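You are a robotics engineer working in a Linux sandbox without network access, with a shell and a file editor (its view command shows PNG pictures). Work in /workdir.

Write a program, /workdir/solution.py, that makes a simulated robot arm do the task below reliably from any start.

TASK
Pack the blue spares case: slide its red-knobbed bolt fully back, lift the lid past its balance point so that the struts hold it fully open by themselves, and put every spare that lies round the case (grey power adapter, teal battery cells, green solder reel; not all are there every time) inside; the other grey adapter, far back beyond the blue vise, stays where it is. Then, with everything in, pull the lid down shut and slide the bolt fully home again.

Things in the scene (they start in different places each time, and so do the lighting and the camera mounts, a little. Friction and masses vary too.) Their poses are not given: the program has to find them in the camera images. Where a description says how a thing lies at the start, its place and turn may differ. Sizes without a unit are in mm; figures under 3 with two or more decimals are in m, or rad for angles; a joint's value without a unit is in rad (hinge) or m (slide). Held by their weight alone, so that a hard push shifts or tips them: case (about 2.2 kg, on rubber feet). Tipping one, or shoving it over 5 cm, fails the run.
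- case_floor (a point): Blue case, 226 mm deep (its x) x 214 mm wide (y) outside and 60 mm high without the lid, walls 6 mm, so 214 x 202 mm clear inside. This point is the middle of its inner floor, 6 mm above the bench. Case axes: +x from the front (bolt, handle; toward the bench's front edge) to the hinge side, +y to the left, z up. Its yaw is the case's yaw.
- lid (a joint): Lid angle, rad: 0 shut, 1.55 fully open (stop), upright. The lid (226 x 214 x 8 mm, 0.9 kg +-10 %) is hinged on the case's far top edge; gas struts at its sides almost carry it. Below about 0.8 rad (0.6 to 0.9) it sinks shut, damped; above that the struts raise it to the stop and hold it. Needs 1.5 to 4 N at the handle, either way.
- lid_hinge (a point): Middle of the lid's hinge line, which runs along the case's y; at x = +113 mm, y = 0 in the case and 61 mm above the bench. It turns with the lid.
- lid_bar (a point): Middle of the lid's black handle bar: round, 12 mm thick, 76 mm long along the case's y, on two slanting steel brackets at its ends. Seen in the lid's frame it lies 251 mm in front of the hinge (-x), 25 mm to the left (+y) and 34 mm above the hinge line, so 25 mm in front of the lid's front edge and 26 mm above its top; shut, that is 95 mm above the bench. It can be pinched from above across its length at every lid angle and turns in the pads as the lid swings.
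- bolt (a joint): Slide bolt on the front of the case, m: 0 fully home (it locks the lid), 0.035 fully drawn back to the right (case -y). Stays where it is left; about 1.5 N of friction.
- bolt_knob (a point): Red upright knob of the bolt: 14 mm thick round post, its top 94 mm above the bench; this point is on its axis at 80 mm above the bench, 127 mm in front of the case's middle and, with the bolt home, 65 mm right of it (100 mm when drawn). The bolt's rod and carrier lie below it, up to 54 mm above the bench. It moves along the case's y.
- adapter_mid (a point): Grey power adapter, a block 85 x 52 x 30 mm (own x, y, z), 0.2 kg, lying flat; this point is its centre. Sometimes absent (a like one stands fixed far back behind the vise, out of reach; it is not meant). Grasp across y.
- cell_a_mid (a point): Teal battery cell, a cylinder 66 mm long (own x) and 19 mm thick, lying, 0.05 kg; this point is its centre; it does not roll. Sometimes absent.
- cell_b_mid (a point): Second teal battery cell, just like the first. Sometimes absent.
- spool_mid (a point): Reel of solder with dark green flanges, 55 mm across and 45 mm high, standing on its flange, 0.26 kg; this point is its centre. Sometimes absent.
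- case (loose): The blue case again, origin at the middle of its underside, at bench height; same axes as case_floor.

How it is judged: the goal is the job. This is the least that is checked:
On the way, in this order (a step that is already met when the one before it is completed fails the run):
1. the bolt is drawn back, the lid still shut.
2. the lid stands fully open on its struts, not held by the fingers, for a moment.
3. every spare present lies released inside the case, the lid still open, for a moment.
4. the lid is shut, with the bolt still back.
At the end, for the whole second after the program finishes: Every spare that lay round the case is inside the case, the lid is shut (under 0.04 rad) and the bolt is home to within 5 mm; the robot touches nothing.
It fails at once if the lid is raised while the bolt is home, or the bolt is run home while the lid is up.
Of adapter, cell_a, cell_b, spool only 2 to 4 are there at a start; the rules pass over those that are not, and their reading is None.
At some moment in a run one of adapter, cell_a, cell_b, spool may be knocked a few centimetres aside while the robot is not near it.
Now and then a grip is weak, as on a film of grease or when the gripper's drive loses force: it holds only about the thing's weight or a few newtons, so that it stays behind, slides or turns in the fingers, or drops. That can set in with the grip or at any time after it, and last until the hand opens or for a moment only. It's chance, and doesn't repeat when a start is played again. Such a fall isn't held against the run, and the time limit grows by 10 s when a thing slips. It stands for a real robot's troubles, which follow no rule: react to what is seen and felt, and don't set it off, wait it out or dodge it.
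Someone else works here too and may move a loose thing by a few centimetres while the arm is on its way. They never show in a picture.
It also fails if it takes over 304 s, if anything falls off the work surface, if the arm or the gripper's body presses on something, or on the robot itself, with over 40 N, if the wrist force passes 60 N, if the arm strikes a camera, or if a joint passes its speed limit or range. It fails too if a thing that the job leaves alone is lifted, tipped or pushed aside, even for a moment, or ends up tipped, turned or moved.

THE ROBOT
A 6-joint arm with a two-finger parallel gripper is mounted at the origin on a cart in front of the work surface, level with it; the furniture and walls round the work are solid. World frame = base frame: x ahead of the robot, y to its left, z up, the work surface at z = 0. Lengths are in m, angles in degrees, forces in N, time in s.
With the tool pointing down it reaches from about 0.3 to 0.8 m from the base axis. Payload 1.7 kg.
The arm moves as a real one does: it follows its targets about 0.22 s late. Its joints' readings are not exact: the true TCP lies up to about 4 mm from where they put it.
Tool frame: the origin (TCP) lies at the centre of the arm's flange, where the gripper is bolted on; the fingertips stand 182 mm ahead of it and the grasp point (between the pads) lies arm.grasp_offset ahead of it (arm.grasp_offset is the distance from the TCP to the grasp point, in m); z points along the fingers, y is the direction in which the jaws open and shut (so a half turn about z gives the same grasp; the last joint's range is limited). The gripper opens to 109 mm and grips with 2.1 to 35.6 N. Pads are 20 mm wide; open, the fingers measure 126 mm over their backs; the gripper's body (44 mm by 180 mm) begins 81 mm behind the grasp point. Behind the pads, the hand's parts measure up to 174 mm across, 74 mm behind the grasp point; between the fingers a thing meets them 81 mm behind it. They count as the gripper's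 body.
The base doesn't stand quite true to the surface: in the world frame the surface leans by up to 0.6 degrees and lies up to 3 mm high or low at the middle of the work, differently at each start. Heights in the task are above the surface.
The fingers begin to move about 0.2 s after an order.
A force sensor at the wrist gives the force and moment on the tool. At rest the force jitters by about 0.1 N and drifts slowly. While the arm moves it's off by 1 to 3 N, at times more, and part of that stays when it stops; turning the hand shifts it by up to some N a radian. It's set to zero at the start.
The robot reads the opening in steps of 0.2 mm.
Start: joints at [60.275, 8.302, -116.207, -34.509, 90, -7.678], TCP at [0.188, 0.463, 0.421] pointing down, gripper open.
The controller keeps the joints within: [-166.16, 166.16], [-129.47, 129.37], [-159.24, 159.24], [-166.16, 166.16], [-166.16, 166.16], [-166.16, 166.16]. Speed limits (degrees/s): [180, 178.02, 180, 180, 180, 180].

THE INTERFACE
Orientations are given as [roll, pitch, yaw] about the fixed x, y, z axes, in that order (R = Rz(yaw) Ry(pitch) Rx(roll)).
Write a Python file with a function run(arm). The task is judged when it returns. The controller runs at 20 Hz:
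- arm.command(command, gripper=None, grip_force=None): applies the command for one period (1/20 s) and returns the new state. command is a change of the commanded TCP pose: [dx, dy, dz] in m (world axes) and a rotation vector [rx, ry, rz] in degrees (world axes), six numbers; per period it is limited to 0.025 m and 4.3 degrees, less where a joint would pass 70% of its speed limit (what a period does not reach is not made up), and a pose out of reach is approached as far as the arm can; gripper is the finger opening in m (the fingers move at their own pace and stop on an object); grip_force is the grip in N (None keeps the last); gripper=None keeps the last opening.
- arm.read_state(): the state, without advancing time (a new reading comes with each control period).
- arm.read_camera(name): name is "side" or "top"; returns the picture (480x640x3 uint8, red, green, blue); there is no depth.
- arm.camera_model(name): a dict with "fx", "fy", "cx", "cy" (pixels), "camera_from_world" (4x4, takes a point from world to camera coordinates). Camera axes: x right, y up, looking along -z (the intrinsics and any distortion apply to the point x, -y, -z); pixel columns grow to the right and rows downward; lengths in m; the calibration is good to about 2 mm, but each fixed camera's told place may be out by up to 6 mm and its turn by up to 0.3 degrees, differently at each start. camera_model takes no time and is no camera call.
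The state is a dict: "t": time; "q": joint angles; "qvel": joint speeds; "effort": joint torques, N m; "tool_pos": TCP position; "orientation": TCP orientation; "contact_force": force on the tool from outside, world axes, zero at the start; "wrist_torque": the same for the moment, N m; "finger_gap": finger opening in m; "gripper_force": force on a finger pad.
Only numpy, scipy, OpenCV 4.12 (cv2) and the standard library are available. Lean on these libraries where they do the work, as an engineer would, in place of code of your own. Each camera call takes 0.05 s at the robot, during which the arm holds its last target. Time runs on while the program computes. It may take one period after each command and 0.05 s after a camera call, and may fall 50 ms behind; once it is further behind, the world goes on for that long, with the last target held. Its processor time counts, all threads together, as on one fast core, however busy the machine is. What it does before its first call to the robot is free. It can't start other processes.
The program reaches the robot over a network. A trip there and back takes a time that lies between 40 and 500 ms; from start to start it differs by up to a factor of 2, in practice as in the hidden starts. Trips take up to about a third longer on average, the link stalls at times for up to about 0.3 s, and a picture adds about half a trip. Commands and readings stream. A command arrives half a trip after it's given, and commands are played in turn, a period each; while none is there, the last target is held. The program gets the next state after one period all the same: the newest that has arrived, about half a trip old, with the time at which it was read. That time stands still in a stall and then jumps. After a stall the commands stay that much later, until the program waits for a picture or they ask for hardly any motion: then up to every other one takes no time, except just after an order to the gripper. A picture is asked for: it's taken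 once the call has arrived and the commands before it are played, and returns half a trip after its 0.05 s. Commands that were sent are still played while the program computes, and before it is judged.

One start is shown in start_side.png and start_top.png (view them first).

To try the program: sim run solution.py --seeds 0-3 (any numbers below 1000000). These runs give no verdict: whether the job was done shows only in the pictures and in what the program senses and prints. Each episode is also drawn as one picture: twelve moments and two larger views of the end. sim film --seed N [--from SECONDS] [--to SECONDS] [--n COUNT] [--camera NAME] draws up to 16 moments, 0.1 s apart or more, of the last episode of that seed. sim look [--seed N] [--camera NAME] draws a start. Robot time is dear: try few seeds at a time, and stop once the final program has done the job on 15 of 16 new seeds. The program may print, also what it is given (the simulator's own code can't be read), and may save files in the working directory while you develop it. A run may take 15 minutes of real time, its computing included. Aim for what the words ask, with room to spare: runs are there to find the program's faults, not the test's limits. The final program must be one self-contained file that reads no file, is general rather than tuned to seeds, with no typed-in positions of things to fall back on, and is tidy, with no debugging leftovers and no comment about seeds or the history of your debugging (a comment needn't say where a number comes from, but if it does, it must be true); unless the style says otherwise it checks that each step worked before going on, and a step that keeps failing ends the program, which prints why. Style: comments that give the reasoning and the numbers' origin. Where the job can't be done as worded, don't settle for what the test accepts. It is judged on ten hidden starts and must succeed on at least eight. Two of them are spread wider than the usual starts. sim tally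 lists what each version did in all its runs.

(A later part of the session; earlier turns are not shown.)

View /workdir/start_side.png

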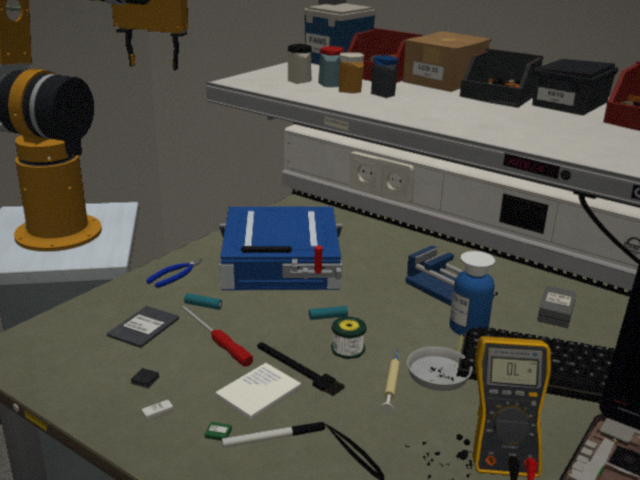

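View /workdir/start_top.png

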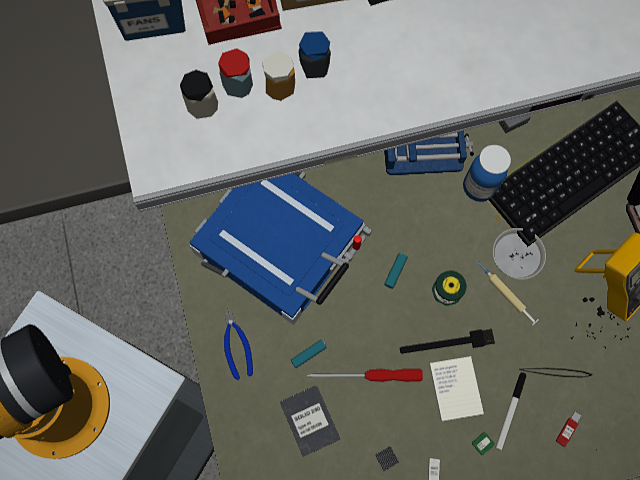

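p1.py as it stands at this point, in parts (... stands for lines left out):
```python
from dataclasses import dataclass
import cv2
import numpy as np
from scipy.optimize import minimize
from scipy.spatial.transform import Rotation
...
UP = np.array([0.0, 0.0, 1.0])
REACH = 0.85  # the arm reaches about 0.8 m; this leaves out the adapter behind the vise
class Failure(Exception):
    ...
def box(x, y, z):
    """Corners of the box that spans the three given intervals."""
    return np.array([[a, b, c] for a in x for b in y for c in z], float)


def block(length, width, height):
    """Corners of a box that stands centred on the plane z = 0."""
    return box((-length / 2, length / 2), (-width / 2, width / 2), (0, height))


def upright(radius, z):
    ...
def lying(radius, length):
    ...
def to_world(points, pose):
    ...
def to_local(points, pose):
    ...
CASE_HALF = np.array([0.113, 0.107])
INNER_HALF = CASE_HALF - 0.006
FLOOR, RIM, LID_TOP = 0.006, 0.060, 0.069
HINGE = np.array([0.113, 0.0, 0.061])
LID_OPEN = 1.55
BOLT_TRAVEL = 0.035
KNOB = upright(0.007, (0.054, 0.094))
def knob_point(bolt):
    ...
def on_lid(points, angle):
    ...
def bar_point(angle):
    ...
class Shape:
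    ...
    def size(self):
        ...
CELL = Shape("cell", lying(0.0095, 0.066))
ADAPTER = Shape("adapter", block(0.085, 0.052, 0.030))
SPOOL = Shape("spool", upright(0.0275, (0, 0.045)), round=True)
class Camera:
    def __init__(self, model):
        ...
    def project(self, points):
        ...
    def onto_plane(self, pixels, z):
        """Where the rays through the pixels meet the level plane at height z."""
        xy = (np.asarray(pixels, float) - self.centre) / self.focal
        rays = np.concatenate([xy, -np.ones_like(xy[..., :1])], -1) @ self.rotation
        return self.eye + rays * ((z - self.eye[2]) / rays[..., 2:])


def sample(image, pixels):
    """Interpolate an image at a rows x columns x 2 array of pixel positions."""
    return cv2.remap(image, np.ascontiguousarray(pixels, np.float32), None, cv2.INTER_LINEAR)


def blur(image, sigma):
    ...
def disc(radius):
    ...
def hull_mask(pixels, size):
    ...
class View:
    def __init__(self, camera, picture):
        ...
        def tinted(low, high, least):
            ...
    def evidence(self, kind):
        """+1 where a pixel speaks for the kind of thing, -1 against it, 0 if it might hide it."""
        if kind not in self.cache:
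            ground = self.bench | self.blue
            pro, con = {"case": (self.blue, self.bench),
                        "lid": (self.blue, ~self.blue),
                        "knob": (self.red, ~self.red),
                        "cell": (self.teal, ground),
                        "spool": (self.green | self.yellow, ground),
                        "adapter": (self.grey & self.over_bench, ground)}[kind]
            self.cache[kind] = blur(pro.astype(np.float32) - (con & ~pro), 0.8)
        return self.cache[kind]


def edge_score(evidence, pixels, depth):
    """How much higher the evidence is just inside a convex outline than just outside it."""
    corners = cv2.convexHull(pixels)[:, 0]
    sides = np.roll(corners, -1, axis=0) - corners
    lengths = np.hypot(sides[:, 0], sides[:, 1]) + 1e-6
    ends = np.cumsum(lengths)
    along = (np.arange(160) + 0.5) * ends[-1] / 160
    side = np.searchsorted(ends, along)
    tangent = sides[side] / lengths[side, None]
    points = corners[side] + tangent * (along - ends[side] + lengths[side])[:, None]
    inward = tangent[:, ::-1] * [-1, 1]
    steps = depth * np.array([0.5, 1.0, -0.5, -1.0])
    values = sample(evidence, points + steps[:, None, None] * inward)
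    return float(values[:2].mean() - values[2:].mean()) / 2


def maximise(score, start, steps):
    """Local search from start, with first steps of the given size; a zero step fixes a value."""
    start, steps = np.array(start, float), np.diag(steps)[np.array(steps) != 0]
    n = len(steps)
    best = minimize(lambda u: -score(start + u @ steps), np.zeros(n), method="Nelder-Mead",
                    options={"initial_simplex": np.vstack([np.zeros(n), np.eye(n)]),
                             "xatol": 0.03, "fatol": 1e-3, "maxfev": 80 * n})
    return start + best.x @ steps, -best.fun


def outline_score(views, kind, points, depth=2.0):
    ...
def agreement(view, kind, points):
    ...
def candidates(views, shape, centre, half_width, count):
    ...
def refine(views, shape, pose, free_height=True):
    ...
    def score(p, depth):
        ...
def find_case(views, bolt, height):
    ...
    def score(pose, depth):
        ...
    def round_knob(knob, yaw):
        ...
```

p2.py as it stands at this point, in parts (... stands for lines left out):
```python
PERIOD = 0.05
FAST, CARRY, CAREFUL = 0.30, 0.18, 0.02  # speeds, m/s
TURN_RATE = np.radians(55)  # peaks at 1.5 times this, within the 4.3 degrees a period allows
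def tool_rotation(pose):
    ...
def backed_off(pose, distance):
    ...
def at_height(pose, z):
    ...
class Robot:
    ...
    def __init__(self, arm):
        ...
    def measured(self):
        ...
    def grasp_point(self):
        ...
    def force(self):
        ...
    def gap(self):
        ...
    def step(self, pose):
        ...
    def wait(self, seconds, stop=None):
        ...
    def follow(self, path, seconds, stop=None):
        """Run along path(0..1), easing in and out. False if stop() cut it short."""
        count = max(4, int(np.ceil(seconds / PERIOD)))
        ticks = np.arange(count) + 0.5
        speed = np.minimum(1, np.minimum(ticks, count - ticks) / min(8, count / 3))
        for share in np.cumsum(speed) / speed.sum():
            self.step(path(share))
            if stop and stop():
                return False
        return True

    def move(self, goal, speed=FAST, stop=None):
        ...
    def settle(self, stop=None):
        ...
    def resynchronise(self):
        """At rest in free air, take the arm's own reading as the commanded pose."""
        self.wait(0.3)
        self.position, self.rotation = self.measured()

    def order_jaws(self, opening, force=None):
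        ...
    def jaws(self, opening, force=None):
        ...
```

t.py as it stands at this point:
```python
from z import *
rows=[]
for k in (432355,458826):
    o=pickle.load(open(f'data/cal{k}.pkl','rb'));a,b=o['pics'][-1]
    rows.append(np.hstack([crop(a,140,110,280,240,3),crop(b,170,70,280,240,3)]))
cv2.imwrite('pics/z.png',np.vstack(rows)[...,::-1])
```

```bash
cd /workdir; cat > solution.py <<'E'
"""Pack the spares case: draw the bolt, open the lid, put the spares in, shut it and bolt it.

The arm is stiff (about 25 N/mm, measured against the bench) and its readings come late, so
feeling for things is no option: even at 5 mm/s a fingertip can pass 60 N before the arm stops.
The program therefore works by sight and keeps its distance:

* both cameras are first corrected against the robot's own hand;
* things are located by fitting their known outlines in both pictures at once;
* grasps, places in the case and routes are chosen by their clearance from everything seen;
* each step is checked by sight or feel, and is repeated from a fresh look if it did not work.

Lengths are in m and angles in rad. Sizes come from the task text unless a comment says otherwise.
"""
from collections import Counter
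from dataclasses import dataclass
from itertools import product

import cv2
import numpy as np
from scipy.optimize import minimize
from scipy.spatial.transform import Rotation

cv2.setNumThreads(1)  # the processor time of all threads is charged to the robot's clock


class Failure(Exception):
    """A step cannot be completed; the message says why."""


# ============================================================================ geometry
# The pose of a thing is (x, y, z, yaw) of the middle of its underside.

UP = np.array([0.0, 0.0, 1.0])


def box(x, y, z):
    """Corners of the box that spans the three given intervals."""
    return np.array(list(product(x, y, z)), float)


def block(length, width, height):
    """Corners of a box that stands centred on the plane z = 0."""
    return box((-length / 2, length / 2), (-width / 2, width / 2), (0, height))


def cylinder(radius, heights):
    """Points round an upright cylinder at the given heights."""
    turns = np.linspace(0, 2 * np.pi, 20, endpoint=False)
    return np.array([[radius * np.cos(a), radius * np.sin(a), h] for h in heights for a in turns])


def line(a, b, spacing=0.005):
    return np.linspace(a, b, 2 + int(np.linalg.norm(np.subtract(b, a)) / spacing))


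def rectangle(half, z):
    """Points round a level rectangle that is centred on the z axis."""
    corners = [[sx * half[0], sy * half[1], z] for sx, sy in ((1, 1), (1, -1), (-1, -1), (-1, 1))]
    return np.vstack([line(corners[i - 1], corners[i]) for i in range(4)])


def to_world(points, pose):
    """Take points from a thing's own frame to the world."""
    c, s = np.cos(pose[3]), np.sin(pose[3])
    return np.asarray(points, float) @ np.array([[c, s, 0], [-s, c, 0], [0, 0, 1]]) + pose[:3]


def to_local(points, pose):
    """Take points from the world to a thing's own frame."""
    return to_world(np.asarray(points, float) - pose[:3], np.array([0, 0, 0, -pose[3]]))


def at_height(pose, z):
    return np.r_[pose[:2], z, pose[3:]]


# ---- the case, in its own frame
CASE_HALF = np.array([0.113, 0.107])
INNER_HALF = CASE_HALF - 0.006
FLOOR, RIM, LID_TOP = 0.006, 0.060, 0.069
HINGE = np.array([0.113, 0.0, 0.061])
LID_OPEN = 1.55
BOLT_HOME, BOLT_BACK = 0.0, 0.035
KNOB = cylinder(0.007, (0.046, 0.094))  # the pictures show it red from 46 mm up
BAR = cylinder(0.006, (-0.038, 0.038))[:, [0, 2, 1]]


def knob_point(bolt, z=0.0):
    return np.array([-0.127, -0.065 - bolt, z])


def on_lid(points, angle):
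    """Take points from the lid's frame, whose origin is the hinge, to the case's."""
    return HINGE + Rotation.from_euler("y", angle).apply(points)


def bar_point(angle):
    return on_lid([-0.251, 0.025, 0.034], angle)


def open_case_points():
    """Points on all of the open case that the robot could hit from above or from the side.

    The struts, the bolt's rod and guides and the lid's hasp are sized from the pictures.
    """
    parts = [rectangle(half, z) for half in (CASE_HALF, INNER_HALF) for z in (0.02, 0.04, RIM)]
    parts += [line([x, -0.128, 0.054], [x, -0.010, 0.054]) for x in (-0.120, -0.128, -0.135)]
    parts += [cylinder(0.007, (0.068, 0.081, 0.094)) + knob_point(BOLT_BACK)]
    parts += [line([0.055, y, 0.03], [0.105, y, 0.15]) for y in (-0.122, -0.110, 0.110, 0.122)]
    parts += [on_lid(line([x, -0.107, 0], [x, 0.107, 0], 0.012), LID_OPEN)
              for x in np.linspace(-0.226, 0, 12)]
    parts += [on_lid(box((-0.245, -0.226), (-0.040, -0.020), (-0.022, 0)), LID_OPEN)]
    return np.vstack(parts)


# ---- the spares
@dataclass(eq=False)
class Shape:
    """A kind of spare in one attitude: the corners of its hull, resting on the plane z = 0."""
    kind: str
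    points: np.ndarray
    symmetry: int = 180  # degrees of yaw after which it looks the same; 0 if it always does

    @property
    def size(self):
        return np.ptp(self.points, axis=0)

    def tipped(self, axis, degrees):
        points = Rotation.from_euler(axis, degrees, degrees=True).apply(self.points)
        points -= (points.min(axis=0) + points.max(axis=0) * [1, 1, 0]) / [2, 2, 1]
        return Shape(self.kind, points, 180 if degrees == 90 else 360)


SPOOL = Shape("spool", cylinder(0.0275, (0, 0.045)), symmetry=0)
CELL = Shape("cell", cylinder(0.0095, (0, 0.066))).tipped("y", 90)
ADAPTER = Shape("adapter", block(0.085, 0.052, 0.030))
# The most there can be, in the order of search: the reel's grey wire must be accounted for
# before the grey adapter is looked for.
SPARES = (SPOOL, CELL, CELL, ADAPTER)
# How else a spare may lie after a fall: on its side, or leaning on something.
FALLEN = {"spool": [SPOOL.tipped("y", a) for a in (25, 55, 90)],
          "cell": [CELL.tipped("y", a) for a in (25, 55)],
          "adapter": [ADAPTER.tipped("y", a) for a in (25, 50)] + [ADAPTER.tipped("x", 90)]}


@dataclass(eq=False)
class Spare:
    shape: Shape
    pose: np.ndarray

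    @property
    def kind(self):
        return self.shape.kind

    @property
    def corners(self):
        return to_world(self.shape.points, self.pose)

    def surface(self):
        """Points on its top, for keeping clear of it."""
        half, height = self.shape.size[:2] / 2, self.shape.size[2]
        if self.shape.symmetry == 0:
            rings = [cylinder(half[0] * share, [height]) for share in (1, 0.6, 0.2)]
        else:
            rings = [rectangle(half * share, height) for share in (1, 0.6, 0.2)]
        return to_world(np.vstack(rings), self.pose)

    def is_packed(self, case):
        """Within the walls and low enough for the lid, give or take the 5 mm that a fit may err."""
        return bool((abs(to_local(self.corners, case)) < np.r_[INNER_HALF, RIM] + 0.005).all())


# ========================================================================== perception

SEARCH_RING = (0.27, 0.85)  # round the base: the arm's reach and a little, not the far adapter


class Camera:
    def __init__(self, model):
        self.focal = np.array([model["fx"], -model["fy"]])
        self.centre = np.array([model["cx"], model["cy"]], float)
        pose = np.array(model["camera_from_world"], float)
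        self.rotation, self.offset = pose[:3, :3], pose[:3, 3]
        self.eye = -self.offset @ self.rotation

    def project(self, points):
        c = points @ self.rotation.T + self.offset
        return (self.centre + self.focal * c[..., :2] / -c[..., 2:]).astype(np.float32)

    def onto_plane(self, pixels, z):
        """Where the rays through the pixels meet the level plane at height z."""
        xy = (np.asarray(pixels, float) - self.centre) / self.focal
        rays = np.concatenate([xy, -np.ones_like(xy[..., :1])], -1) @ self.rotation
        return self.eye + rays * ((z - self.eye[2]) / rays[..., 2:])


def sample(image, pixels):
    """Interpolate an image at a rows x columns x 2 array of pixel positions."""
    return cv2.remap(image, np.ascontiguousarray(pixels, np.float32), None, cv2.INTER_LINEAR)


def blur(image, sigma):
    return cv2.GaussianBlur(image.astype(np.float32), (0, 0), sigma)


def disc(radius):
    return cv2.getStructuringElement(cv2.MORPH_ELLIPSE, (2 * radius + 1, 2 * radius + 1))


def grow(mask, radius):
    return cv2.dilate(mask.astype(np.uint8), disc(radius)) > 0


def shrink(mask, radius):
    return ~grow(~mask, radius)


def hull_mask(pixels, size):
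    mask = np.zeros(size, np.uint8)
    hull = cv2.convexHull(np.asarray(pixels, np.float32))
    cv2.fillConvexPoly(mask, np.round(hull * 16).astype(np.int32), 1, shift=4)
    return mask > 0


def bare_bench(camera, image):
    """The picture that the bare, olive bench would give: a reference for the uneven lighting."""
    height, width = image.shape[:2]
    rows, columns = np.mgrid[2:height:4, 2:width:4]
    small = image[rows, columns]
    reach = np.linalg.norm(camera.onto_plane(np.dstack([columns, rows]), 0.0), axis=2)
    ratio = small / (small[..., 1:2] + 1)
    olive = (abs(ratio[..., 0] - 1) < 0.15) & (abs(ratio[..., 2] - 0.79) < 0.14)
    colour = np.median(small[olive & (reach > SEARCH_RING[0]) & (reach < SEARCH_RING[1])], axis=0)
    relative = small / colour
    alike = (np.ptp(relative, axis=2) < 0.07) & (abs(relative[..., 1] - 1) < 0.25)
    local = (blur(small * alike[..., None], 8) + 0.01 * colour) / (blur(alike, 8)[..., None] + 0.01)
    return cv2.resize(local.astype(np.float32), (width, height))


class View:
    """One picture, sorted by colour.

    Colours are taken relative to the bench, which cancels the lamps' tint, and are told apart by
    hue, which shading and glare hardly change. The limits were read off sample pictures.
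    """

    def __init__(self, camera, picture):
        self.camera = camera
        image = blur(picture, 0.7)
        r, g, b = cv2.split(image / bare_bench(camera, image))
        bench_blue = 0.826  # the bench reflects this share of the blue that a grey thing does
        b = b * bench_blue
        chroma, hue = cv2.cartToPolar(r - g, b - g, angleInDegrees=True)

        def tinted(low, high, least):
            return ((hue - low) % 360 < high - low) & (chroma > least)

        bench = (np.hypot(r - g, b - bench_blue * g) < 0.075) & (abs(g - 1) < 0.15)
        self.bench = grow(shrink(bench, 1), 1)
        self.blue = tinted(95, 145, 0.10) & (chroma > 0.2 * g)
        self.red = tinted(-20, 25, 0.25)
        self.brightness, self.warmth = g, r - b
        # Beyond the bench's outline lie the floor and the shelf, which hides part of the bench.
        _, labels, stats, _ = cv2.connectedComponentsWithStats(self.bench.astype(np.uint8))
        widest = labels == 1 + np.argmax(stats[1:, cv2.CC_STAT_AREA])
        self.over_bench = hull_mask(cv2.findNonZero(widest.astype(np.uint8)), g.shape)

        green = tinted(188, 235, 0.08) & (g < 0.85)
        label = tinted(265, 325, 0.45) & grow(shrink(green, 1), 10)
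        grey = ~self.bench & (chroma < 0.06 + 0.12 * g) & (g > 0.25) & self.over_bench
        self.spare_colour = {"spool": green | label, "cell": tinted(152, 188, 0.15), "adapter": grey}
        self.ground = self.bench  # whatever a spare can lie on
        self.explained = np.zeros_like(self.bench)
        self._evidence = {}

    def silhouette(self, points):
        return hull_mask(self.camera.project(points), self.bench.shape)

    def add_case_floor(self, case):
        """Count the open case's black floor as ground; glare lifts it, so its level is measured."""
        opening = self.silhouette(to_world(rectangle(INNER_HALF, RIM), case)) & ~self.blue
        if (opening & self.over_bench).any():
            black = np.percentile(self.brightness[opening & self.over_bench], 25)
            floor = opening & self.over_bench & (self.brightness < black + 0.15)
            self.ground = self.bench | (floor & ~self.spare_colour["spool"])
        self._evidence.clear()

    def explain(self, points):
        """Take a thing that has been found out of the further search."""
        self.explained = self.explained | grow(self.silhouette(points), 1)
        self._evidence.clear()

    def evidence(self, kind):
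        """+1 where a pixel speaks for the kind of thing, -1 against it, 0 if it might hide it."""
        if kind not in self._evidence:
            if kind == "case":
                pro, con = self.blue, self.bench
            elif kind == "knob":
                pro, con = self.red, ~self.red
            elif kind == "bar":
                con = self.blue | self.bench
                pro = (self.brightness < 0.7) & ~con
            else:
                pro, con = self.spare_colour[kind] & ~self.ground & ~self.explained, self.ground
            self._evidence[kind] = blur(pro.astype(np.float32) - con, 0.8)
        return self._evidence[kind]

    def agreement(self, kind, points):
        """Shares of evidence (for, against) inside an outline, then the same in a band round it."""
        pixels = self.camera.project(points)
        corner = np.floor(pixels.min(axis=0)) - 6
        width, height = (np.ceil(pixels.max(axis=0)) + 6 - corner).astype(int)
        window = sample(self.evidence(kind),
                        np.dstack(np.meshgrid(range(width), range(height))) + corner)
        mask = hull_mask(pixels - corner, (height, width))
        return [np.clip(sign * window[part], 0, 1).mean()
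                for part in (shrink(mask, 1), grow(mask, 4) & ~grow(mask, 1)) for sign in (1, -1)]


def edge_score(evidence, pixels, depth):
    """How much higher the evidence is just inside a convex outline than just outside it."""
    corners = cv2.convexHull(pixels.astype(np.float32))[:, 0]
    sides = np.roll(corners, -1, axis=0) - corners
    lengths = np.hypot(sides[:, 0], sides[:, 1]) + 1e-6
    ends = np.cumsum(lengths)
    along = np.linspace(0, ends[-1], 160, endpoint=False)
    side = np.searchsorted(ends, along)
    tangent = sides[side] / lengths[side, None]
    points = corners[side] + tangent * (along - ends[side] + lengths[side])[:, None]
    inward = tangent[:, ::-1] * [-1, 1]
    steps = depth * np.array([0.5, 1.0, -0.5, -1.0])  # depth is in pixels
    values = sample(evidence, points + steps[:, None, None] * inward)
    return float(values[:2].mean() - values[2:].mean()) / 2


def outline_score(views, kind, points, depth=2.0):
    return np.mean([edge_score(v.evidence(kind), v.camera.project(points), depth) for v in views])


def maximise(score, start, steps):
    """Local search from start with first steps of the given sizes; a zero step fixes a value."""
    start, steps = np.array(start, float), np.diag(steps)[np.array(steps) != 0]
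    n = len(steps)
    best = minimize(lambda u: -score(start + u @ steps), np.zeros(n), method="Nelder-Mead",
                    options={"initial_simplex": np.vstack([np.zeros(n), np.eye(n)]),
                             "xatol": 0.03, "fatol": 1e-3, "maxfev": 80 * n})
    return start + best.x @ steps, -best.fun


def hand_shift(view, position, rotation, face_on):
    """How many pixels from its expected place the hand's orange body is seen, and how clearly.

    In the pictures the body is a box that runs 82 mm from the flange, white at the flange's end.
    The side camera is shown one broad face of it; the top camera sees the whole box's outline.
    """
    body = box((0.022 if face_on else -0.022, 0.022), (-0.090, 0.090), (0.0, 0.082))
    pixels = view.camera.project(position + rotation.apply(body))
    evidence = view.warmth - 0.2
    if not face_on:
        evidence = np.maximum(evidence, 0.7 * (view.brightness - 1.1))
    evidence = np.clip(evidence, 0, 0.4) / 0.2
    shift = np.zeros(2)
    for depth in (10.0, 5.0, 2.0):
        shift, score = maximise(lambda s: edge_score(evidence, pixels + s, depth),
                                shift, [depth / 2] * 2)
    return shift, score


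def case_score(views, pose, height, depth=2.0):
    return outline_score(views, "case", to_world(block(*2 * CASE_HALF, height), pose), depth)


def fit_case(views, pose, height, free_z):
    for depth in (6.0, 2.0):
        pose, score = maximise(lambda p: case_score(views, p, height, depth), pose,
                               depth * np.array([0.001, 0.001, 0.001 * free_z, 0.005]))
    return pose, score


def find_case(views, bolt, height, z=None):
    """Find the case anywhere: try every heading round every red spot that could be its knob."""
    top, level = views[0], z or 0.0
    _, _, stats, centres = cv2.connectedComponentsWithStats(top.red.astype(np.uint8))
    poses = []
    for centre, area in zip(centres, stats[:, cv2.CC_STAT_AREA]):
        if 20 < area < 300:  # the knob covers about 100 pixels
            knob = at_height(top.camera.onto_plane(centre, level + 0.08), level)
            poses += [to_world(-knob_point(bolt), np.r_[knob, yaw]).tolist() + [yaw]
                      for yaw in np.radians(np.arange(0, 360, 3))]
    if poses:
        pose = max(np.array(poses), key=lambda p: case_score(views, p, height, 10.0))
        pose, score = fit_case(views, pose, height, free_z=z is None)
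        if score > 0.15:  # true fits score 0.3 to 0.5: much of the outline is hidden or not blue
            return pose
    raise Failure("the blue case cannot be found in the pictures")


def read_bolt(side_view, case):
    """The bolt's position, from where the side camera sees the knob."""
    values = np.arange(BOLT_HOME - 0.005, BOLT_BACK + 0.005, 0.0005)
    scores = [outline_score([side_view], "knob", to_world(KNOB + knob_point(v), case))
              for v in values]
    if max(scores) < 0.25:
        raise Failure("the bolt's knob cannot be seen")
    return values[np.argmax(scores)]


def read_lid(views, case):
    """The lid's angle at rest: on its stop if it stands up, else from where the bar is seen."""
    side = views[1]
    panel = on_lid(box((-0.12, -0.04), (-0.08, 0.08), [0]), LID_OPEN)  # the part below the shelf
    if side.blue[side.silhouette(to_world(panel, case))].mean() > 0.8:
        return LID_OPEN
    return max(np.arange(-0.02, 0.5, 0.005),
               key=lambda a: outline_score(views, "bar", to_world(BAR + bar_point(a), case)))


def bench_grid(case, spacing):
    """x and y of a grid over the part of the bench that surrounds the case."""
    centre = to_world([-0.12, 0, 0], case)
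    ticks = np.arange(-0.40, 0.40, spacing)
    return np.meshgrid(centre[0] + ticks, centre[1] + ticks)


def candidates(views, shape, case, z, count):
    """The likeliest poses of a shape resting at height z, by template matching seen from above."""
    spacing = 0.004
    x, y = bench_grid(case, spacing)
    middle = np.array([x.mean(), y.mean(), z])
    level = z + shape.size[2] / 2
    yaws = np.radians(np.arange(0, max(shape.symmetry, 1), 15))
    scores = np.zeros((len(yaws),) + x.shape, np.float32)
    for view in views:
        camera = view.camera
        flat = sample(view.evidence(shape.kind), camera.project(np.dstack([x, y, 0 * x + level])))
        flat = np.maximum(flat, 0.3 * flat)  # or any thing of the right size would stand out
        for score, yaw in zip(scores, yaws):
            pixels = camera.project(to_world(shape.points, np.r_[middle, yaw]))
            outline = (camera.onto_plane(pixels, level) - middle)[:, :2] / spacing
            half = int(abs(outline).max()) + 4
            inside = hull_mask(outline + half, (2 * half + 1, 2 * half + 1))
            band = grow(inside, 2) & ~inside
            score += cv2.filter2D(flat, -1, inside / inside.sum() - band / band.sum())
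    reach = np.hypot(x, y)
    best = scores.max(axis=0) * (reach > SEARCH_RING[0]) * (reach < SEARCH_RING[1])
    for _ in range(count):
        i = np.unravel_index(best.argmax(), best.shape)
        if best[i] < 0.3:
            return
        yield np.array([x[i], y[i], z, yaws[scores[:, i[0], i[1]].argmax()]])
        best[np.hypot(x - x[i], y - y[i]) < 0.6 * shape.size.max()] = 0


def fit_spare(views, shape, start, slack):
    """Fit an outline in both views. A pull towards the starting height, loose by about slack,
    stands in for the second view where that is blocked."""
    def score(pose, depth):
        return (outline_score(views, shape.kind, to_world(shape.points, pose), depth)
                - 0.02 * ((pose[2] - start[2]) / slack) ** 2)

    pose = start
    for depth in (4.0, 2.0):
        steps = depth * np.array([0.001, 0.001, slack / 4, 0.02 * (shape.symmetry > 0)])
        pose, value = maximise(lambda p: score(p, depth), pose, steps)
    return Spare(shape, pose), value


def is_genuine(views, spare, case):
    """Whether a fitted outline really is that spare: no view shows ground where it should be,
    and enough of it is seen. The limits lie between true and false fits in sample pictures."""
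    pro, con, band_pro, band_con = np.transpose([v.agreement(spare.kind, spare.corners)
                                                 for v in views])
    if spare.kind == "cell":
        return con.max() < 0.3 and pro.sum() > 0.55
    if spare.kind == "spool":  # from the side only its flanges, a third of it, are green
        return con.max() < 0.3 and pro.sum() > 0.28
    if (abs(to_local(spare.pose[:3], case)[:2]) < INNER_HALF).all():
        return con[0] < 0.15 and con[1] < 0.4 and pro.sum() > 0.7
    # The bench holds other grey things. The drive, the note pad and the dish are all wider than
    # the adapter, and darker or brighter than its top, which is about as bright as the bench.
    ends = to_world(box((-0.37, 0.37), (-0.2, 0, 0.2), [0.95]) * spare.shape.size, spare.pose)
    shade = np.array([np.median(sample(v.brightness, v.camera.project(ends)[None])) for v in views])
    shade_fits = (abs(shade - 1) < 0.32) | (spare.shape is not ADAPTER)
    return (con.max() < 0.12 and band_pro[0] < 0.35
            and ((pro > 0.75) & (band_con > 0.45) & shade_fits).any())


def find_spare(views, shape, case, fallen):
    """The best match for one spare, or None. One that has fallen may lie in any attitude, and on
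    the rim or on another thing."""
    shapes = [shape] + (FALLEN[shape.kind] if fallen else [])
    fits = []
    for attitude, lift in product(shapes, (0.0, 0.025, 0.055) if fallen else (0.0,)):
        for pose in candidates(views, attitude, case, case[2] + lift, 2 if fallen else 4):
            if (abs(to_local(pose[:3], case)[:2]) < INNER_HALF).all():
                pose[2] += FLOOR
            spare, score = fit_spare(views, attitude, pose, 0.012 if lift else 0.004)
            if is_genuine(views, spare, case):  # of equally good fits, the plainest is believed
                fits.append((score - 0.04 * (attitude is not shape) - 0.04 * (lift > 0), spare))
    return max(fits, key=lambda fit: fit[0])[1] if fits else None


def clutter_points(views, case, spares):
    """The tops of all other things on the bench (tools, vise, bottle).

    A column over the bench counts as filled as far up as neither camera sees bench through it.
    """
    top, side = views
    known = [block(*2 * CASE_HALF + 0.008, RIM), KNOB + knob_point(BOLT_BACK),
             box((-0.136, -0.113), (-0.128, -0.01), (0.03, 0.056)),
             box((0.055, 0.125), (-0.125, 0.125), (0.0, 0.29))]  # case, knob, bolt, struts and lid
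    known = [to_world(part, case) for part in known] + [spare.corners for spare in spares]
    other_top, other_side = [~v.bench & ~grow(np.any([v.silhouette(p) for p in known], axis=0), 3)
                             for v in views]
    x, y = bench_grid(case, 0.005)
    columns = np.stack([x.ravel(), y.ravel(), np.full(x.size, case[2])], axis=1)
    # Only the bench in front of the hinge matters, and the parked arm is no clutter.
    columns = columns[(to_local(columns, case)[:, 0] < HINGE[0]) & (columns[:, 0] > PARK[0] + 0.12)]
    masks = [[m.astype(np.uint8) for m in group]
             for group in ((shrink(other_top, 1), top.over_bench), (other_side, ~side.bench))]
    points = []
    for z in np.arange(0.004, 0.17, 0.008):
        level = columns + z * UP
        (seen, in_view), (confirmed, possible) = [
            [sample(mask, v.camera.project(level)[None])[0] > 0 for mask in group]
            for v, group in zip(views, masks)]
        filled = seen & (confirmed | (possible & in_view))
        if z > 0.004:
            points.append(level[~filled] - 0.004 * UP)
        columns = columns[filled]
        if len(columns) == 0:
            break
    return np.vstack(points + [columns + z * UP])


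# ============================================================================ planning
# A hand pose is (x, y, z, yaw, tilt): the grasp point, the heading of the tool's x axis (the jaws
# move square to it) and a lean about the jaws' axis, zero with the fingers pointing straight down.

FINGERTIP = 0.0112  # beyond the grasp point
MAX_OPENING = 0.108
YAW_RANGE = np.radians([-170, 90])  # keeps the last joint within its range all over the bench
TRAVEL = 0.135  # height of the grasp point at which the fingertips clear the knob by 30 mm
PARK = np.array([0.10, -0.38, 0.20, -1.2, 0.0])  # where the arm blocks neither camera's view


def tool_rotation(pose):
    return Rotation.from_euler("xyz", [np.pi, pose[4], pose[3]])


def backed_off(pose, z):
    """The hand pose, drawn back along the fingers up to height z."""
    along = tool_rotation(pose).as_matrix()[:, 2]
    return np.r_[pose[:3] + along * (z - pose[2]) / along[2], pose[3:]]


def wrist_yaw(yaw):
    """The same heading as an angle within YAW_RANGE, or None if the wrist cannot turn to it."""
    yaw = (yaw - YAW_RANGE[0]) % (2 * np.pi) + YAW_RANGE[0]
    return yaw if yaw <= YAW_RANGE[1] else None


def prism_distance(points, half_x, half_y, bottom):
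    """Least distance of points from a box that is open upwards; negative if one lies in it."""
    d = np.stack([abs(points[:, 0]) - half_x, abs(points[:, 1]) - half_y, bottom - points[:, 2]])
    return (np.linalg.norm(np.maximum(d, 0), axis=0) + np.minimum(d.max(axis=0), 0)).min()


def segment_distance(points, start, vector):
    share = np.clip((points - start) @ vector / (vector @ vector), 0, 1)
    return np.linalg.norm(points - start - share[:, None] * vector, axis=1).min()


def clearance(pose, opening, obstacles):
    """The room that the robot has in a pose, and on the way into it along the fingers.

    The wrist link counts too: it lies level, no higher than the open lid's edge, and the wrist
    sensor would not feel it touch. Its distances are halved, so that it keeps twice the margin.
    Link lengths are fitted to logged joint angles; thicknesses are read from the pictures.
    """
    axes = tool_rotation(pose).as_matrix() * [1, 1, -1]
    points = (obstacles - pose[:3]) @ axes
    hand = min(prism_distance(points, 0.010, opening / 2 + 0.009, -FINGERTIP),  # fingertips
               prism_distance(points, 0.011, opening / 2 + 0.014, 0.015),  # fingers' shanks
               prism_distance(points, 0.022, opening / 2 + 0.033, 0.074),  # their carriages
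               prism_distance(points, 0.022, 0.090, 0.081))  # body
    wrist = pose[:3] + 0.216 * axes[:, 2]
    heading = np.arctan2(wrist[1], wrist[0]) - np.arcsin(0.0668 / max(np.hypot(*wrist[:2]), 0.1))
    out = np.array([np.cos(heading), np.sin(heading), 0.0])
    right = np.cross(out, UP)
    link = np.cross(axes[:, 2], right)  # square to the fingers, in the arm's upright plane
    link /= np.linalg.norm(link)
    joint = wrist - 0.204 * link
    if not 0.16 < np.hypot(joint @ out, joint[2] - 0.229) < 0.63:  # the elbow's range, with margin
        return -1.0
    arm = min(segment_distance(obstacles, wrist, -0.21 * link) - 0.034,
              segment_distance(obstacles, joint + 0.04 * right, 0.06 * right) - 0.048)  # its motor
    return min(hand, arm / 2)


@dataclass(eq=False)
class Grasp:
    spare: Spare
    pose: np.ndarray
    width: float
    opening: float
    room: float = 0.0
    cost: float = 0.0

    def carried(self, pose):
        """The spare as it is held with the hand in another pose of the same tilt."""
        offset = to_local(self.spare.pose[:3], self.pose)
        yaw = self.spare.pose[3] + pose[3] - self.pose[3]
        return Spare(self.spare.shape, np.r_[to_world(offset, pose), yaw])

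    def load_clearance(self, pose, obstacles):
        size = self.spare.shape.size
        return prism_distance(to_local(obstacles, self.carried(pose).pose), *size[:2] / 2, 0.0)


def possible_grasps(spare):
    """All grasps of a spare, each with a cost, in m of clearance, for being less than plain."""
    shape = spare.shape
    length, width, height = shape.size
    # (turn of the jaws, width between them, shift along the spare, cost)
    if shape.symmetry == 0:
        holds = [(turn, width, 0.0, 0.0) for turn in np.radians(np.arange(0, 180, 15))]
    else:
        holds = [(0.0, width, shift * length, 0.008 * abs(shift)) for shift in (0, -0.2, 0.2)]
        if shape.symmetry == 180:  # end to end, for when something lies close alongside
            holds.append((np.pi / 2, length, 0.0, 0.003))
    for (turn, span, shift, cost), flip, tilt, play in product(
            holds, (0, np.pi), np.radians([0, -12, 12, -24, 24]), (0.012, 0.007, 0.004)):
        yaw = wrist_yaw(spare.pose[3] + turn + flip)
        if yaw is None:
            continue
        # The pads reach past the spare's middle, but their lowest corner stays 4.5 mm above the
        # bench, twice the largest error in height found when checking the cameras by touch.
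        lowest = 0.0045 + FINGERTIP * np.cos(tilt) + 0.010 * abs(np.sin(tilt))
        centre = to_world([shift, 0, height / 2], spare.pose)
        pose = backed_off(np.r_[centre, yaw, tilt], spare.pose[2] + max(lowest, height / 2 + 0.004))
        yield Grasp(spare, pose, span, min(span + 2 * play, MAX_OPENING),
                    cost=cost + 0.006 * abs(tilt) + 0.0003 * abs(yaw - PARK[3]))


def rank_grasps(spare, obstacles):
    """The grasps of a spare that touch nothing else, best first."""
    near = obstacles[np.linalg.norm(obstacles[:, :2] - spare.pose[:2], axis=1) < 0.32]
    grasps = list(possible_grasps(spare))
    for grasp in grasps:  # more than 10 mm of room is of no further use
        grasp.room = min(clearance(grasp.pose, grasp.opening, near),
                         (grasp.opening - grasp.width) / 2, 0.010)
    return sorted((g for g in grasps if g.room > 0.001), key=lambda g: g.cost - g.room)


RELEASE_PLAY = 0.014  # how much wider than the spare the jaws open inside the case


def plan_place(grasp, case, obstacles):
    """A hand pose that holds the spare 3 mm over a free spot of the case's floor, or None.

    The case is filled from the back left. That keeps the front free, where the wrist link is
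    farthest from the lid, and no spare has to be carried across one that is already packed.
    """
    near = obstacles[np.linalg.norm(obstacles[:, :2] - case[:2], axis=1) < 0.22]
    spots = sorted(product(np.arange(-0.08, 0.071, 0.01), np.arange(-0.08, 0.081, 0.01)),
                   key=lambda spot: -spot[0] - 0.7 * spot[1])
    hold = to_local(grasp.pose[:3], grasp.spare.pose)
    square = grasp.pose[3] - grasp.spare.pose[3] if grasp.spare.shape.symmetry else 0.0
    yaws = [wrist_yaw(case[3] + square + k * np.pi / 2) for k in range(4)]
    yaws = sorted((y for y in yaws if y is not None), key=lambda y: abs(y - grasp.pose[3]))
    for margin, spot, yaw in product((0.012, 0.008, 0.005), spots, yaws):
        rest = np.r_[to_world([*spot, FLOOR + 0.003], case), grasp.spare.pose[3] + yaw - grasp.pose[3]]
        pose = np.r_[to_world(hold, rest), yaw, grasp.pose[4]]
        if grasp.load_clearance(pose, near) < margin:
            continue
        above = backed_off(pose, case[2] + TRAVEL)
        lowering = [pose + share * (above - pose) for share in (0.2, 0.4)] if pose[4] else []
        if (all(clearance(p, grasp.width + RELEASE_PLAY, near) >= margin for p in (pose, above))
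                and all(grasp.load_clearance(p, near) >= margin for p in lowering)):
            return pose
    return None


def plan_route(start, goal, case, obstacles, grasp=None):
    """Waypoints from one raised pose to another: straight, or else by way of the case's front."""
    middle = (start + goal) / 2
    detours = [[np.r_[to_world([x, 0, 0], case)[:2], middle[2:]]] for x in (-0.10, -0.20)]
    tall = obstacles[obstacles[:, 2] > case[2] + 0.035]
    for via in [[]] + detours:
        stops = [start] + via + [goal]
        poses = [p for a, b in zip(stops, stops[1:]) for p in np.linspace(a, b, 12)]
        opening = grasp.width if grasp else MAX_OPENING
        room = [clearance(p, opening, tall) for p in poses]
        if min(room) >= min(0.012, room[0], room[-1]) - 0.002 and min(room) > 0 and (
                grasp is None or min(grasp.load_clearance(p, tall) for p in poses) > 0.015):
            return stops[1:]
    return None


def plan_transfer(grasp, case, obstacles):
    """The place in the case and the waypoints that carry a spare over it, or None.

    The lowest clear route is taken: a spare that slips then falls less far.
    """
    place = plan_place(grasp, case, obstacles)
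    if place is None:
        return None
    hang = grasp.pose[2] - grasp.spare.pose[2]
    for underside in (RIM + 0.025, 0.12):  # over the rim, over the knob
        z = max(case[2] + underside + hang, grasp.pose[2] + 0.03)
        start = backed_off(grasp.pose, z)
        route = plan_route(start, backed_off(place, z), case, obstacles, grasp)
        if route:
            return place, [start] + route
    return None


# ============================================================================== motion

PERIOD = 0.05
FAST, CARRY, GENTLE = 0.28, 0.18, 0.06  # m/s
TURN_RATE = np.radians(55)  # peaks at 1.5 times this, within the 4.3 degrees that a period allows


class Robot:
    """Streams smooth motions and keeps account of the pose that has been commanded.

    Motions take an optional stop(), asked after each period, and return False if it ended them.
    """

    def __init__(self, arm):
        self.arm = arm
        self.state = arm.read_state()
        self.position, self.rotation = self.measured()
        self.pose = np.r_[self.grasp_point, np.radians(self.state["orientation"][2]), 0.0]

    def measured(self):
        return (np.array(self.state["tool_pos"], float),
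                Rotation.from_euler("xyz", self.state["orientation"], degrees=True))

    @property
    def grasp_point(self):
        position, rotation = self.measured()
        return position + rotation.apply(self.arm.grasp_offset * UP)

    @property
    def force(self):
        return np.array(self.state["contact_force"], float)

    @property
    def gap(self):
        return self.state["finger_gap"]

    def step(self, pose, stop=None):
        rotation = tool_rotation(pose)
        position = pose[:3] - rotation.apply(self.arm.grasp_offset * UP)
        turn = (rotation * self.rotation.inv()).as_rotvec(degrees=True)
        self.state = self.arm.command(np.r_[position - self.position, turn])
        self.pose, self.position, self.rotation = np.array(pose), position, rotation
        return not (stop and stop())

    def wait(self, seconds, stop=None):
        return all(self.step(self.pose, stop) for _ in range(round(seconds / PERIOD)))

    def follow(self, path, seconds, stop=None):
        """Run along path(0..1), easing in and out."""
        count = max(4, int(np.ceil(seconds / PERIOD)))
        ticks = np.arange(count) + 0.5
        speed = np.minimum(1, np.minimum(ticks, count - ticks) / min(8, count / 3))
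        return all(self.step(path(share), stop) for share in np.cumsum(speed) / speed.sum())

    def move(self, goal, speed=FAST, stop=None):
        start, change = self.pose, goal - self.pose
        seconds = max(np.linalg.norm(change[:3]) / speed, np.linalg.norm(change[3:]) / TURN_RATE)
        return seconds < 1e-4 or self.follow(lambda u: start + u * change, seconds + 0.35, stop)

    def settle(self, stop=None):
        """Wait until the late readings show the arm arrived and still, for 2 s at most."""
        for _ in range(40):
            if not self.step(self.pose, stop):
                return False
            if (np.linalg.norm(self.measured()[0] - self.position) < 0.002
                    and np.abs(self.state["qvel"]).max() < 0.5):
                break
        return True

    def resynchronise(self):
        """At rest in free air, take the arm's own reading as the commanded pose."""
        self.wait(0.3)
        self.position, self.rotation = self.measured()

    def lower(self, goal, top, stop=None):
        """Go down to goal, from rest, and spring back on a contact or when stop() says so.

        If anything is amiss, the fingertips land on the thing at height top. They pass that
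        level at 5 mm/s, at which springing back can still keep the force under the limit.
        """
        start, rest = self.pose, self.force

        def amiss():  # the moving sensor is off by up to 3 N, at times more
            return (self.force - rest)[2] > 7.0 or bool(stop and stop())

        z, speed, clear = start[2], 0.0, True
        while clear and z > goal[2]:
            ahead = min(abs(z - FINGERTIP - top) / 0.5, (z - goal[2]) / 0.2)
            speed = np.clip(ahead, 0.005, min(speed + 0.015, 0.08))
            z = max(z - speed * PERIOD, goal[2])
            clear = self.step(goal + (start - goal) * (z - goal[2]) / (start[2] - goal[2]), amiss)
        if clear and self.settle(amiss):
            return True
        self.step(backed_off(self.pose, self.pose[2] + 0.012))
        return False

    def order_jaws(self, opening, force=None):
        self.state = self.arm.command(np.zeros(6), gripper=opening, grip_force=force)

    def jaws(self, opening, force=None):
        """Move the fingers, wait until they arrive or stop on something, and return the gap."""
        self.order_jaws(opening, force)
        gaps = [self.gap]
        while len(gaps) < 40 and abs(self.gap - opening) > 0.001:
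            self.wait(PERIOD)
            gaps.append(self.gap)
            if abs(gaps[-1] - gaps[0]) > 0.002 and len(gaps) > 8 and np.ptp(gaps[-8:]) < 0.0005:
                break
        return self.gap


# ============================================================================= the job

TRIES = 4  # for each step
# Grips are several times what the load needs, yet light enough that a thing pressed against the
# case slides in the pads (friction about 1) long before the wrist's 60 N.
HANDLE_GRIP, SPARE_GRIP = 10.0, 14.0


class Job:
    def __init__(self, arm):
        self.arm = arm
        self.robot = Robot(arm)
        self.cameras = {name: Camera(arm.camera_model(name)) for name in ("top", "side")}
        self.case = None
        self.bolt, self.lid = BOLT_HOME, 0.0  # as last seen
        self.stock = Counter()  # how many spares of each kind have been seen at once
        self.stowed = []  # spares let go inside the case, which hides some from both cameras
        self.dropped = set()  # kinds that have fallen, and so may lie in any attitude

    def do(self):
        self.get_ready()
        self.slide_bolt(BOLT_BACK)
        self.open_lid()
        self.pack()
        self.shut_lid()
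        self.slide_bolt(BOLT_HOME)
        self.park()

    def report(self, text):
        print(f"{self.robot.state['t']:6.1f} s  {text}")

    # ---- seeing

    def look(self):
        pictures = [self.arm.read_camera(name) for name in self.cameras]
        return [View(*pair) for pair in zip(self.cameras.values(), pictures)]

    @property
    def case_height(self):
        return RIM if self.lid == LID_OPEN else LID_TOP

    def case_has_moved(self, views):
        """Whether the case's outline now fits clearly better somewhere else."""
        pose, score = fit_case(views, self.case, self.case_height, free_z=False)
        corners = rectangle(CASE_HALF, 0)
        distance = np.linalg.norm(to_world(corners, pose) - to_world(corners, self.case), axis=1)
        return distance.max() > 0.003 and score > case_score(views, self.case, self.case_height) + 0.04

    def park(self):
        """Withdraw to where both cameras see everything, and read the state of the case."""
        robot = self.robot
        robot.move(backed_off(robot.pose, max(robot.pose[2], self.case[2] + TRAVEL)))
        obstacles = to_world(open_case_points(), self.case)
        front = np.r_[to_world([-0.2, 0, 0], self.case)[:2], robot.pose[2:]]
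        for pose in plan_route(robot.pose, PARK, self.case, obstacles) or [front, PARK]:
            robot.move(pose)
        robot.settle()
        robot.resynchronise()
        views = self.look()
        self.lid = read_lid(views, self.case)
        if self.case_has_moved(views):
            self.report("the case has moved")
            self.case = find_case(views, self.bolt, self.case_height, self.case[2])
            self.lid = read_lid(views, self.case)
        return views

    def find_spares(self, views):
        spares = []
        for view in views if self.lid == LID_OPEN else []:
            view.add_case_floor(self.case)
        for shape in SPARES:
            expected = sum(s.kind == shape.kind for s in spares) < self.stock[shape.kind]
            spare = find_spare(views, shape, self.case, expected and shape.kind in self.dropped)
            if spare:
                spares.append(spare)
                for view in views:
                    view.explain(spare.corners)
        self.stock |= Counter(spare.kind for spare in spares)
        return spares

    def get_ready(self):
        """Find the case, bring the hand in front of it and correct the cameras there.

        The told cameras and the joint readings may together be 15 mm out. Over so small a
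        workplace that is nearly a plain shift of each picture, which the hand reveals.
        """
        robot, views = self.robot, self.look()
        self.case = find_case(views, self.bolt, LID_TOP)

        # The arm starts on the far side of the shelf's corner; the jars on it stand 0.39 m high.
        robot.order_jaws(0.04, HANDLE_GRIP)
        robot.move(at_height(robot.pose, 0.42))
        start, front = robot.pose, to_world([-0.24, 0.08, 0], self.case)
        first, last = [np.array([np.hypot(p[0], p[1]), np.arctan2(p[1], p[0]), yaw])
                       for p, yaw in ((start, start[3]), (front, self.case[3] - np.pi))]

        def swing(share):
            radius, bearing, yaw = first + share * (last - first)
            return np.array([radius * np.cos(bearing), radius * np.sin(bearing), start[2], yaw, 0])

        robot.follow(swing, abs(last - first)[1:].max() / TURN_RATE + 0.6)

        shifts = []
        for x, y in ((-0.24, 0.08), (-0.21, 0.02), (-0.21, -0.05)):
            point = to_world([x, y, 0.10], self.case)  # the fingertips clear any spare by 40 mm
            towards = self.cameras["side"].eye - point
            robot.move(np.r_[point, np.arctan2(towards[1], towards[0]), 0.0])
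            robot.settle()
            robot.resynchronise()
            found = [hand_shift(view, *robot.measured(), face_on=name == "side")
                     for name, view in zip(self.cameras, self.look())]
            if min(score for _, score in found) > 0.3:  # true fits score 0.45 to 0.95
                shifts.append([shift for shift, _ in found])
        if not shifts:
            raise Failure("the hand cannot be found in the pictures to correct the cameras")
        for camera, shift in zip(self.cameras.values(), np.median(shifts, axis=0)):
            camera.centre += shift

        self.case = find_case(views, self.bolt, LID_TOP)
        self.find_spares(views)
        self.report(f"found the case and these spares: {dict(self.stock)}")

    # ---- bolt and lid

    def over_case(self, point, turn):
        return np.r_[to_world(point, self.case), self.case[3] + turn, 0.0]

    def pinch(self, pose, thickness, top):
        """Come down on the knob or the bar and close on it. True if it is between the pads."""
        robot = self.robot
        robot.order_jaws(thickness + 0.028, HANDLE_GRIP)
        above = at_height(pose, pose[2] + 0.04)
        robot.move(at_height(robot.pose, max(robot.pose[2], above[2])))
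        robot.move(at_height(above, robot.pose[2]))
        robot.move(above)
        robot.settle()
        if self.case_has_moved(self.look()) or not robot.lower(pose, self.case[2] + top):
            return False
        return abs(robot.jaws(0.0) - thickness) < 0.004

    def let_go(self, rise):
        self.robot.jaws(0.044)
        self.robot.move(at_height(self.robot.pose, self.robot.pose[2] + rise), CARRY)

    def slide_bolt(self, goal):
        """Slide the bolt against its stop, with the jaws along the slide so that a pad pushes."""
        robot = self.robot
        direction = 1.0 if goal == BOLT_BACK else -1.0

        def hold(bolt):  # the fingertips stay 8 mm above the lid
            return self.over_case(knob_point(bolt, 0.088), -np.pi)

        def at_stop():  # sliding takes 1.5 N
            return direction * (robot.force - rest) @ across > 5.0

        for _ in range(TRIES):
            if self.pinch(hold(self.bolt), 0.014, 0.094):
                rest, across = robot.force, to_world([0, 1, 0], self.case) - self.case[:3]
                if robot.move(hold(goal - 0.002 * direction), 0.015, at_stop):
                    robot.move(hold(goal + 0.003 * direction), 0.0015, at_stop)
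            self.let_go(0.05)
            robot.settle()
            views = self.look()
            if self.case_has_moved(views):
                views = self.park()
            self.bolt = read_bolt(views[1], self.case)
            self.report(f"bolt at {1000 * self.bolt:.1f} mm")
            if abs(self.bolt - goal) <= 0.002:
                self.bolt = goal
                return
        raise Failure(f"the bolt stays at {1000 * self.bolt:.0f} mm, not {1000 * goal:.0f} mm")

    def swing_lid(self, goal):
        """Pinch the bar, lead it round the hinge to the goal angle and let go."""
        robot, start = self.robot, self.lid
        give = np.zeros(3)

        def path(share):
            # Arm and case are both stiff, so the path yields slowly, by 3 mm at most, to forces
            # across the arc. The gain is a third of what the stiffness and the delay would bear.
            bar = bar_point(start + share * (goal - start))
            radial = (bar - HINGE) * [1, 0, 1]
            force = to_local(self.case[:3] + robot.force - rest, self.case)
            for axis in (radial / np.linalg.norm(radial), np.array([0, 1, 0])):
                give[:] = np.clip(give + 4e-5 * PERIOD * (force @ axis) * axis, -0.003, 0.003)
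            return self.over_case(bar + give, -np.pi / 2)

        def amiss():
            return robot.gap < 0.006 or np.linalg.norm(robot.force - rest) > 32.0

        bar = bar_point(start)
        if self.pinch(self.over_case(bar, -np.pi / 2), 0.012, bar[2] + 0.006):
            rest = robot.force
            if not (robot.follow(path, abs(goal - start) / 0.2 + 0.5, amiss) and robot.settle(amiss)):
                self.report("the lid's bar slipped or stuck")
        self.let_go(0.08)
        robot.move(np.r_[to_world([-0.18, 0.05, 0], self.case)[:2], robot.pose[2:]])
        views = self.park()
        self.report(f"lid at {self.lid:.2f} rad")
        return views

    def open_lid(self):
        for _ in range(TRIES):
            self.swing_lid(LID_OPEN - 0.05)  # just short of the stop: the struts do the rest
            if self.lid == LID_OPEN:
                return
            self.robot.wait(1.0)  # the damped lid may still be on its way
            self.park()
            if self.lid == LID_OPEN:
                return
        raise Failure("the lid does not stay open")

    def shut_lid(self):
        for _ in range(TRIES):
            self.swing_lid(0.02)  # 5 mm short of the rim: the lid sinks the rest
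            if 0.02 < self.lid < LID_OPEN:
                self.robot.wait(2.0)
                self.park()
            if self.lid <= 0.02:
                self.lid = 0.0
                return
            if self.lid < LID_OPEN:
                self.report("something props the lid open")
                self.open_lid()
                self.dropped |= set(self.stock)
                self.pack()
        raise Failure("the lid does not shut")

    # ---- spares

    def survey(self):
        """Look from the park pose. Returns the views, the spares to fetch and the packed ones."""
        for _ in range(TRIES):
            views = self.park()
            spares = self.find_spares(views)
            packed = [s for s in spares if s.is_packed(self.case)]
            loose = [s for s in spares if s not in packed]
            missing = self.stock - Counter(s.kind for s in spares)
            # A spare that is nowhere to be seen counts as packed only if one was let go inside.
            hidden = list(self.stowed)
            for spare in packed:
                alike = [s for s in hidden if s.kind == spare.kind]
                if alike:
                    hidden.remove(min(alike, key=lambda s: np.linalg.norm((s.pose - spare.pose)[:2])))
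            for spare in reversed(hidden):
                if missing[spare.kind]:
                    missing[spare.kind] -= 1
                    packed.append(spare)
            self.stowed = list(packed)
            if loose or not +missing:
                return views, loose, packed
            self.dropped |= set(+missing)
        raise Failure(f"lost sight of: {', '.join(+missing)}")

    def choose(self, views, loose, packed):
        """Plan the transfer of the spare that is easiest to take; that makes room for the rest."""
        spares = loose + packed
        fixed = [to_world(open_case_points(), self.case), clutter_points(views, self.case, spares)]
        options = []
        for spare in loose:
            obstacles = np.vstack(fixed + [s.surface() for s in spares if s is not spare])
            options += [(grasp, obstacles) for grasp in rank_grasps(spare, obstacles)[:8]]
        for grasp, obstacles in sorted(options, key=lambda option: option[0].cost - option[0].room):
            above = backed_off(grasp.pose, max(self.case[2] + TRAVEL, grasp.pose[2] + 0.06))
            approach = plan_route(self.robot.pose, above, self.case, obstacles)
            transfer = approach and plan_transfer(grasp, self.case, obstacles)
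            if transfer:
                return grasp, approach, *transfer
        return None

    def pick(self, grasp, approach, views, loose):
        """Take hold of a spare, unless a last look from just above shows that things have moved."""
        robot, spare = self.robot, grasp.spare
        top = spare.pose[2] + spare.shape.size[2]
        robot.order_jaws(grasp.opening, SPARE_GRIP)
        for pose in approach:
            robot.move(pose)
        robot.move(backed_off(grasp.pose, max(top, self.case[2] + SPOOL.size[2]) + 0.028), CARRY)
        robot.settle()
        now = self.look()
        bared = max(new.bench[new.silhouette(s.corners)].mean() - old.bench[old.silhouette(s.corners)].mean()
                    for s in loose for old, new in zip(views, now))
        if bared > 0.08 or self.case_has_moved(now):  # bench shows where a spare was
            self.report("something has been moved")
            return False
        if not robot.lower(grasp.pose, top):
            self.report(f"touched something on the way down to the {spare.kind}")
            return False
        if abs(robot.jaws(0.0) - grasp.width) > 0.008:
            self.report(f"missed the {spare.kind}")
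            self.dropped.add(spare.kind)
            robot.jaws(grasp.opening)
            return False
        return True

    def stow(self, grasp, place, route):
        """Carry the held spare into the case and let it go, watching the grip all the way."""
        robot, kind, held = self.robot, grasp.spare.kind, self.robot.gap

        def slipped():
            return robot.gap < held - 0.004

        carried = all(robot.move(pose, CARRY, slipped) for pose in route) and robot.settle(slipped)
        resting = grasp.carried(place)
        if carried and robot.lower(place, resting.pose[2] - 0.003 + resting.shape.size[2], slipped):
            self.report(f"put the {kind} in")
        else:
            self.report(f"the {kind} slipped")
            self.dropped.add(kind)
            resting = grasp.carried(np.r_[robot.grasp_point, robot.pose[3:]])
            resting.pose[2] = self.case[2] + FLOOR
        if resting.is_packed(self.case):
            self.stowed.append(resting)
        robot.jaws(min(held + RELEASE_PLAY, MAX_OPENING))

    def pack(self):
        setbacks = Counter()
        while True:
            views, loose, packed = self.survey()
            if not loose:
                self.report(f"all {len(packed)} spares are in the case")
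                return
            setbacks[len(loose)] += 1
            if setbacks[len(loose)] > TRIES + 1:
                raise Failure(f"cannot get these into the case: {', '.join(s.kind for s in loose)}")
            plan = self.choose(views, loose, packed)
            if plan is None:
                self.report("no clear way to take a spare")
                continue
            grasp, approach, place, route = plan
            if self.pick(grasp, approach, views, loose):
                self.stow(grasp, place, route)


def run(arm):
    job = Job(arm)
    try:
        job.do()
        job.report("done: the case is packed, shut and bolted")
    except Failure as failure:
        job.report(f"stopped: {failure}")
E
cat > off.py <<'E'
import pickle,glob,time,sys,numpy as np,cv2
from solution import *
import solution as S
np.set_printoptions(precision=4,suppress=True,linewidth=200)
def draw(im,cam,pts,col,k=2):
    h=cv2.convexHull((cam.project(pts)+.5)*k-.5);cv2.polylines(im,[np.round(h*16).astype(np.int32)],True,col,1,cv2.LINE_AA,4)
def fake(cams,case,lid):
    j=Job.__new__(Job);j.cameras=dict(zip(('top','side'),cams));j.case=case;j.lid=lid;j.bolt=BOLT_BACK;j.stock=Counter();j.dropped=set();j.stowed=[]
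    class R: pose=PARK
    j.robot=R;return j
def overlay(P,cams,case,spares,cl=None):
    ims=[cv2.resize(p,None,fx=2,fy=2,interpolation=cv2.INTER_CUBIC) for p in P]
    for im,cam in zip(ims,cams):
        draw(im,cam,to_world(block(.226,.214,.06),case),(255,255,0))
        for s in spares: draw(im,cam,s.corners,(255,0,255))
        if cl is not None:
            for p,u in zip(cl,cam.project(cl)): cv2.circle(im,(int(u[0]*2+1),int(u[1]*2+1)),1,(0,255,0) if p[2]-case[2]<.03 else (255,255,0) if p[2]-case[2]<.08 else (255,0,0),-1)
    return np.hstack([ims[0][160:860,240:1140],ims[1][200:900,240:1140]])
if __name__=='__main__':
  rows=[]
  for k in (432355,458826,438586):
    o=pickle.load(open(f'data/cal{k}.pkl','rb'));cams=[Camera(m) for m in o['M']]
    sh=[[hand_shift(View(c,p),s['tool_pos'],Rotation.from_euler('xyz',s['orientation'],degrees=True),i)[0] for i,(c,p) in enumerate(zip(cams,P))] for s,P in o['cal'][2:]]
    for c,s in zip(cams,np.median(sh,0)): c.centre+=s
    V=[View(c,p) for c,p in zip(cams,o['first'])];case=find_case(V,0,LID_TOP);print('case',case,'touch',o['touch'],'lid',read_lid(V,case),'bolt',read_bolt(V[1],case))
    j=fake(cams,case,0)
    for s in j.find_spares(V): print('  ',s.kind,s.pose)
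    for P in o['pics']:
        t=time.process_time();V=[View(c,p) for c,p in zip(cams,P)];j.lid=read_lid(V,case);print(' lid',j.lid,'bolt',read_bolt(V[1],case),j.case_has_moved(V),fit_case(V,case,j.case_height,False),case_score(V,case,j.case_height),find_case(V,BOLT_BACK,j.case_height,case[2]))
    t=time.process_time();sp=j.find_spares(V);t1=time.process_time();cl=clutter_points(V,case,sp);print(len(cl),t1-t,time.process_time()-t1)
    rows.append(overlay(P,cams,case,sp,cl))
    loose=list(sp);packed=[]
    while loose:
        t=time.process_time();g,a,pl,ro=j.choose(V,loose,packed+[]) if not packed else j.choose(V,loose,packed)
        print('   ',g.spare.kind,g.pose,g.opening,round(g.room,4),len(a),len(ro),to_local(pl[:3],case),round(np.degrees(pl[3]-case[3])),time.process_time()-t);break
  cv2.imwrite('pics/z.png',np.vstack(rows)[...,::-1])
E
python3 off.py
```

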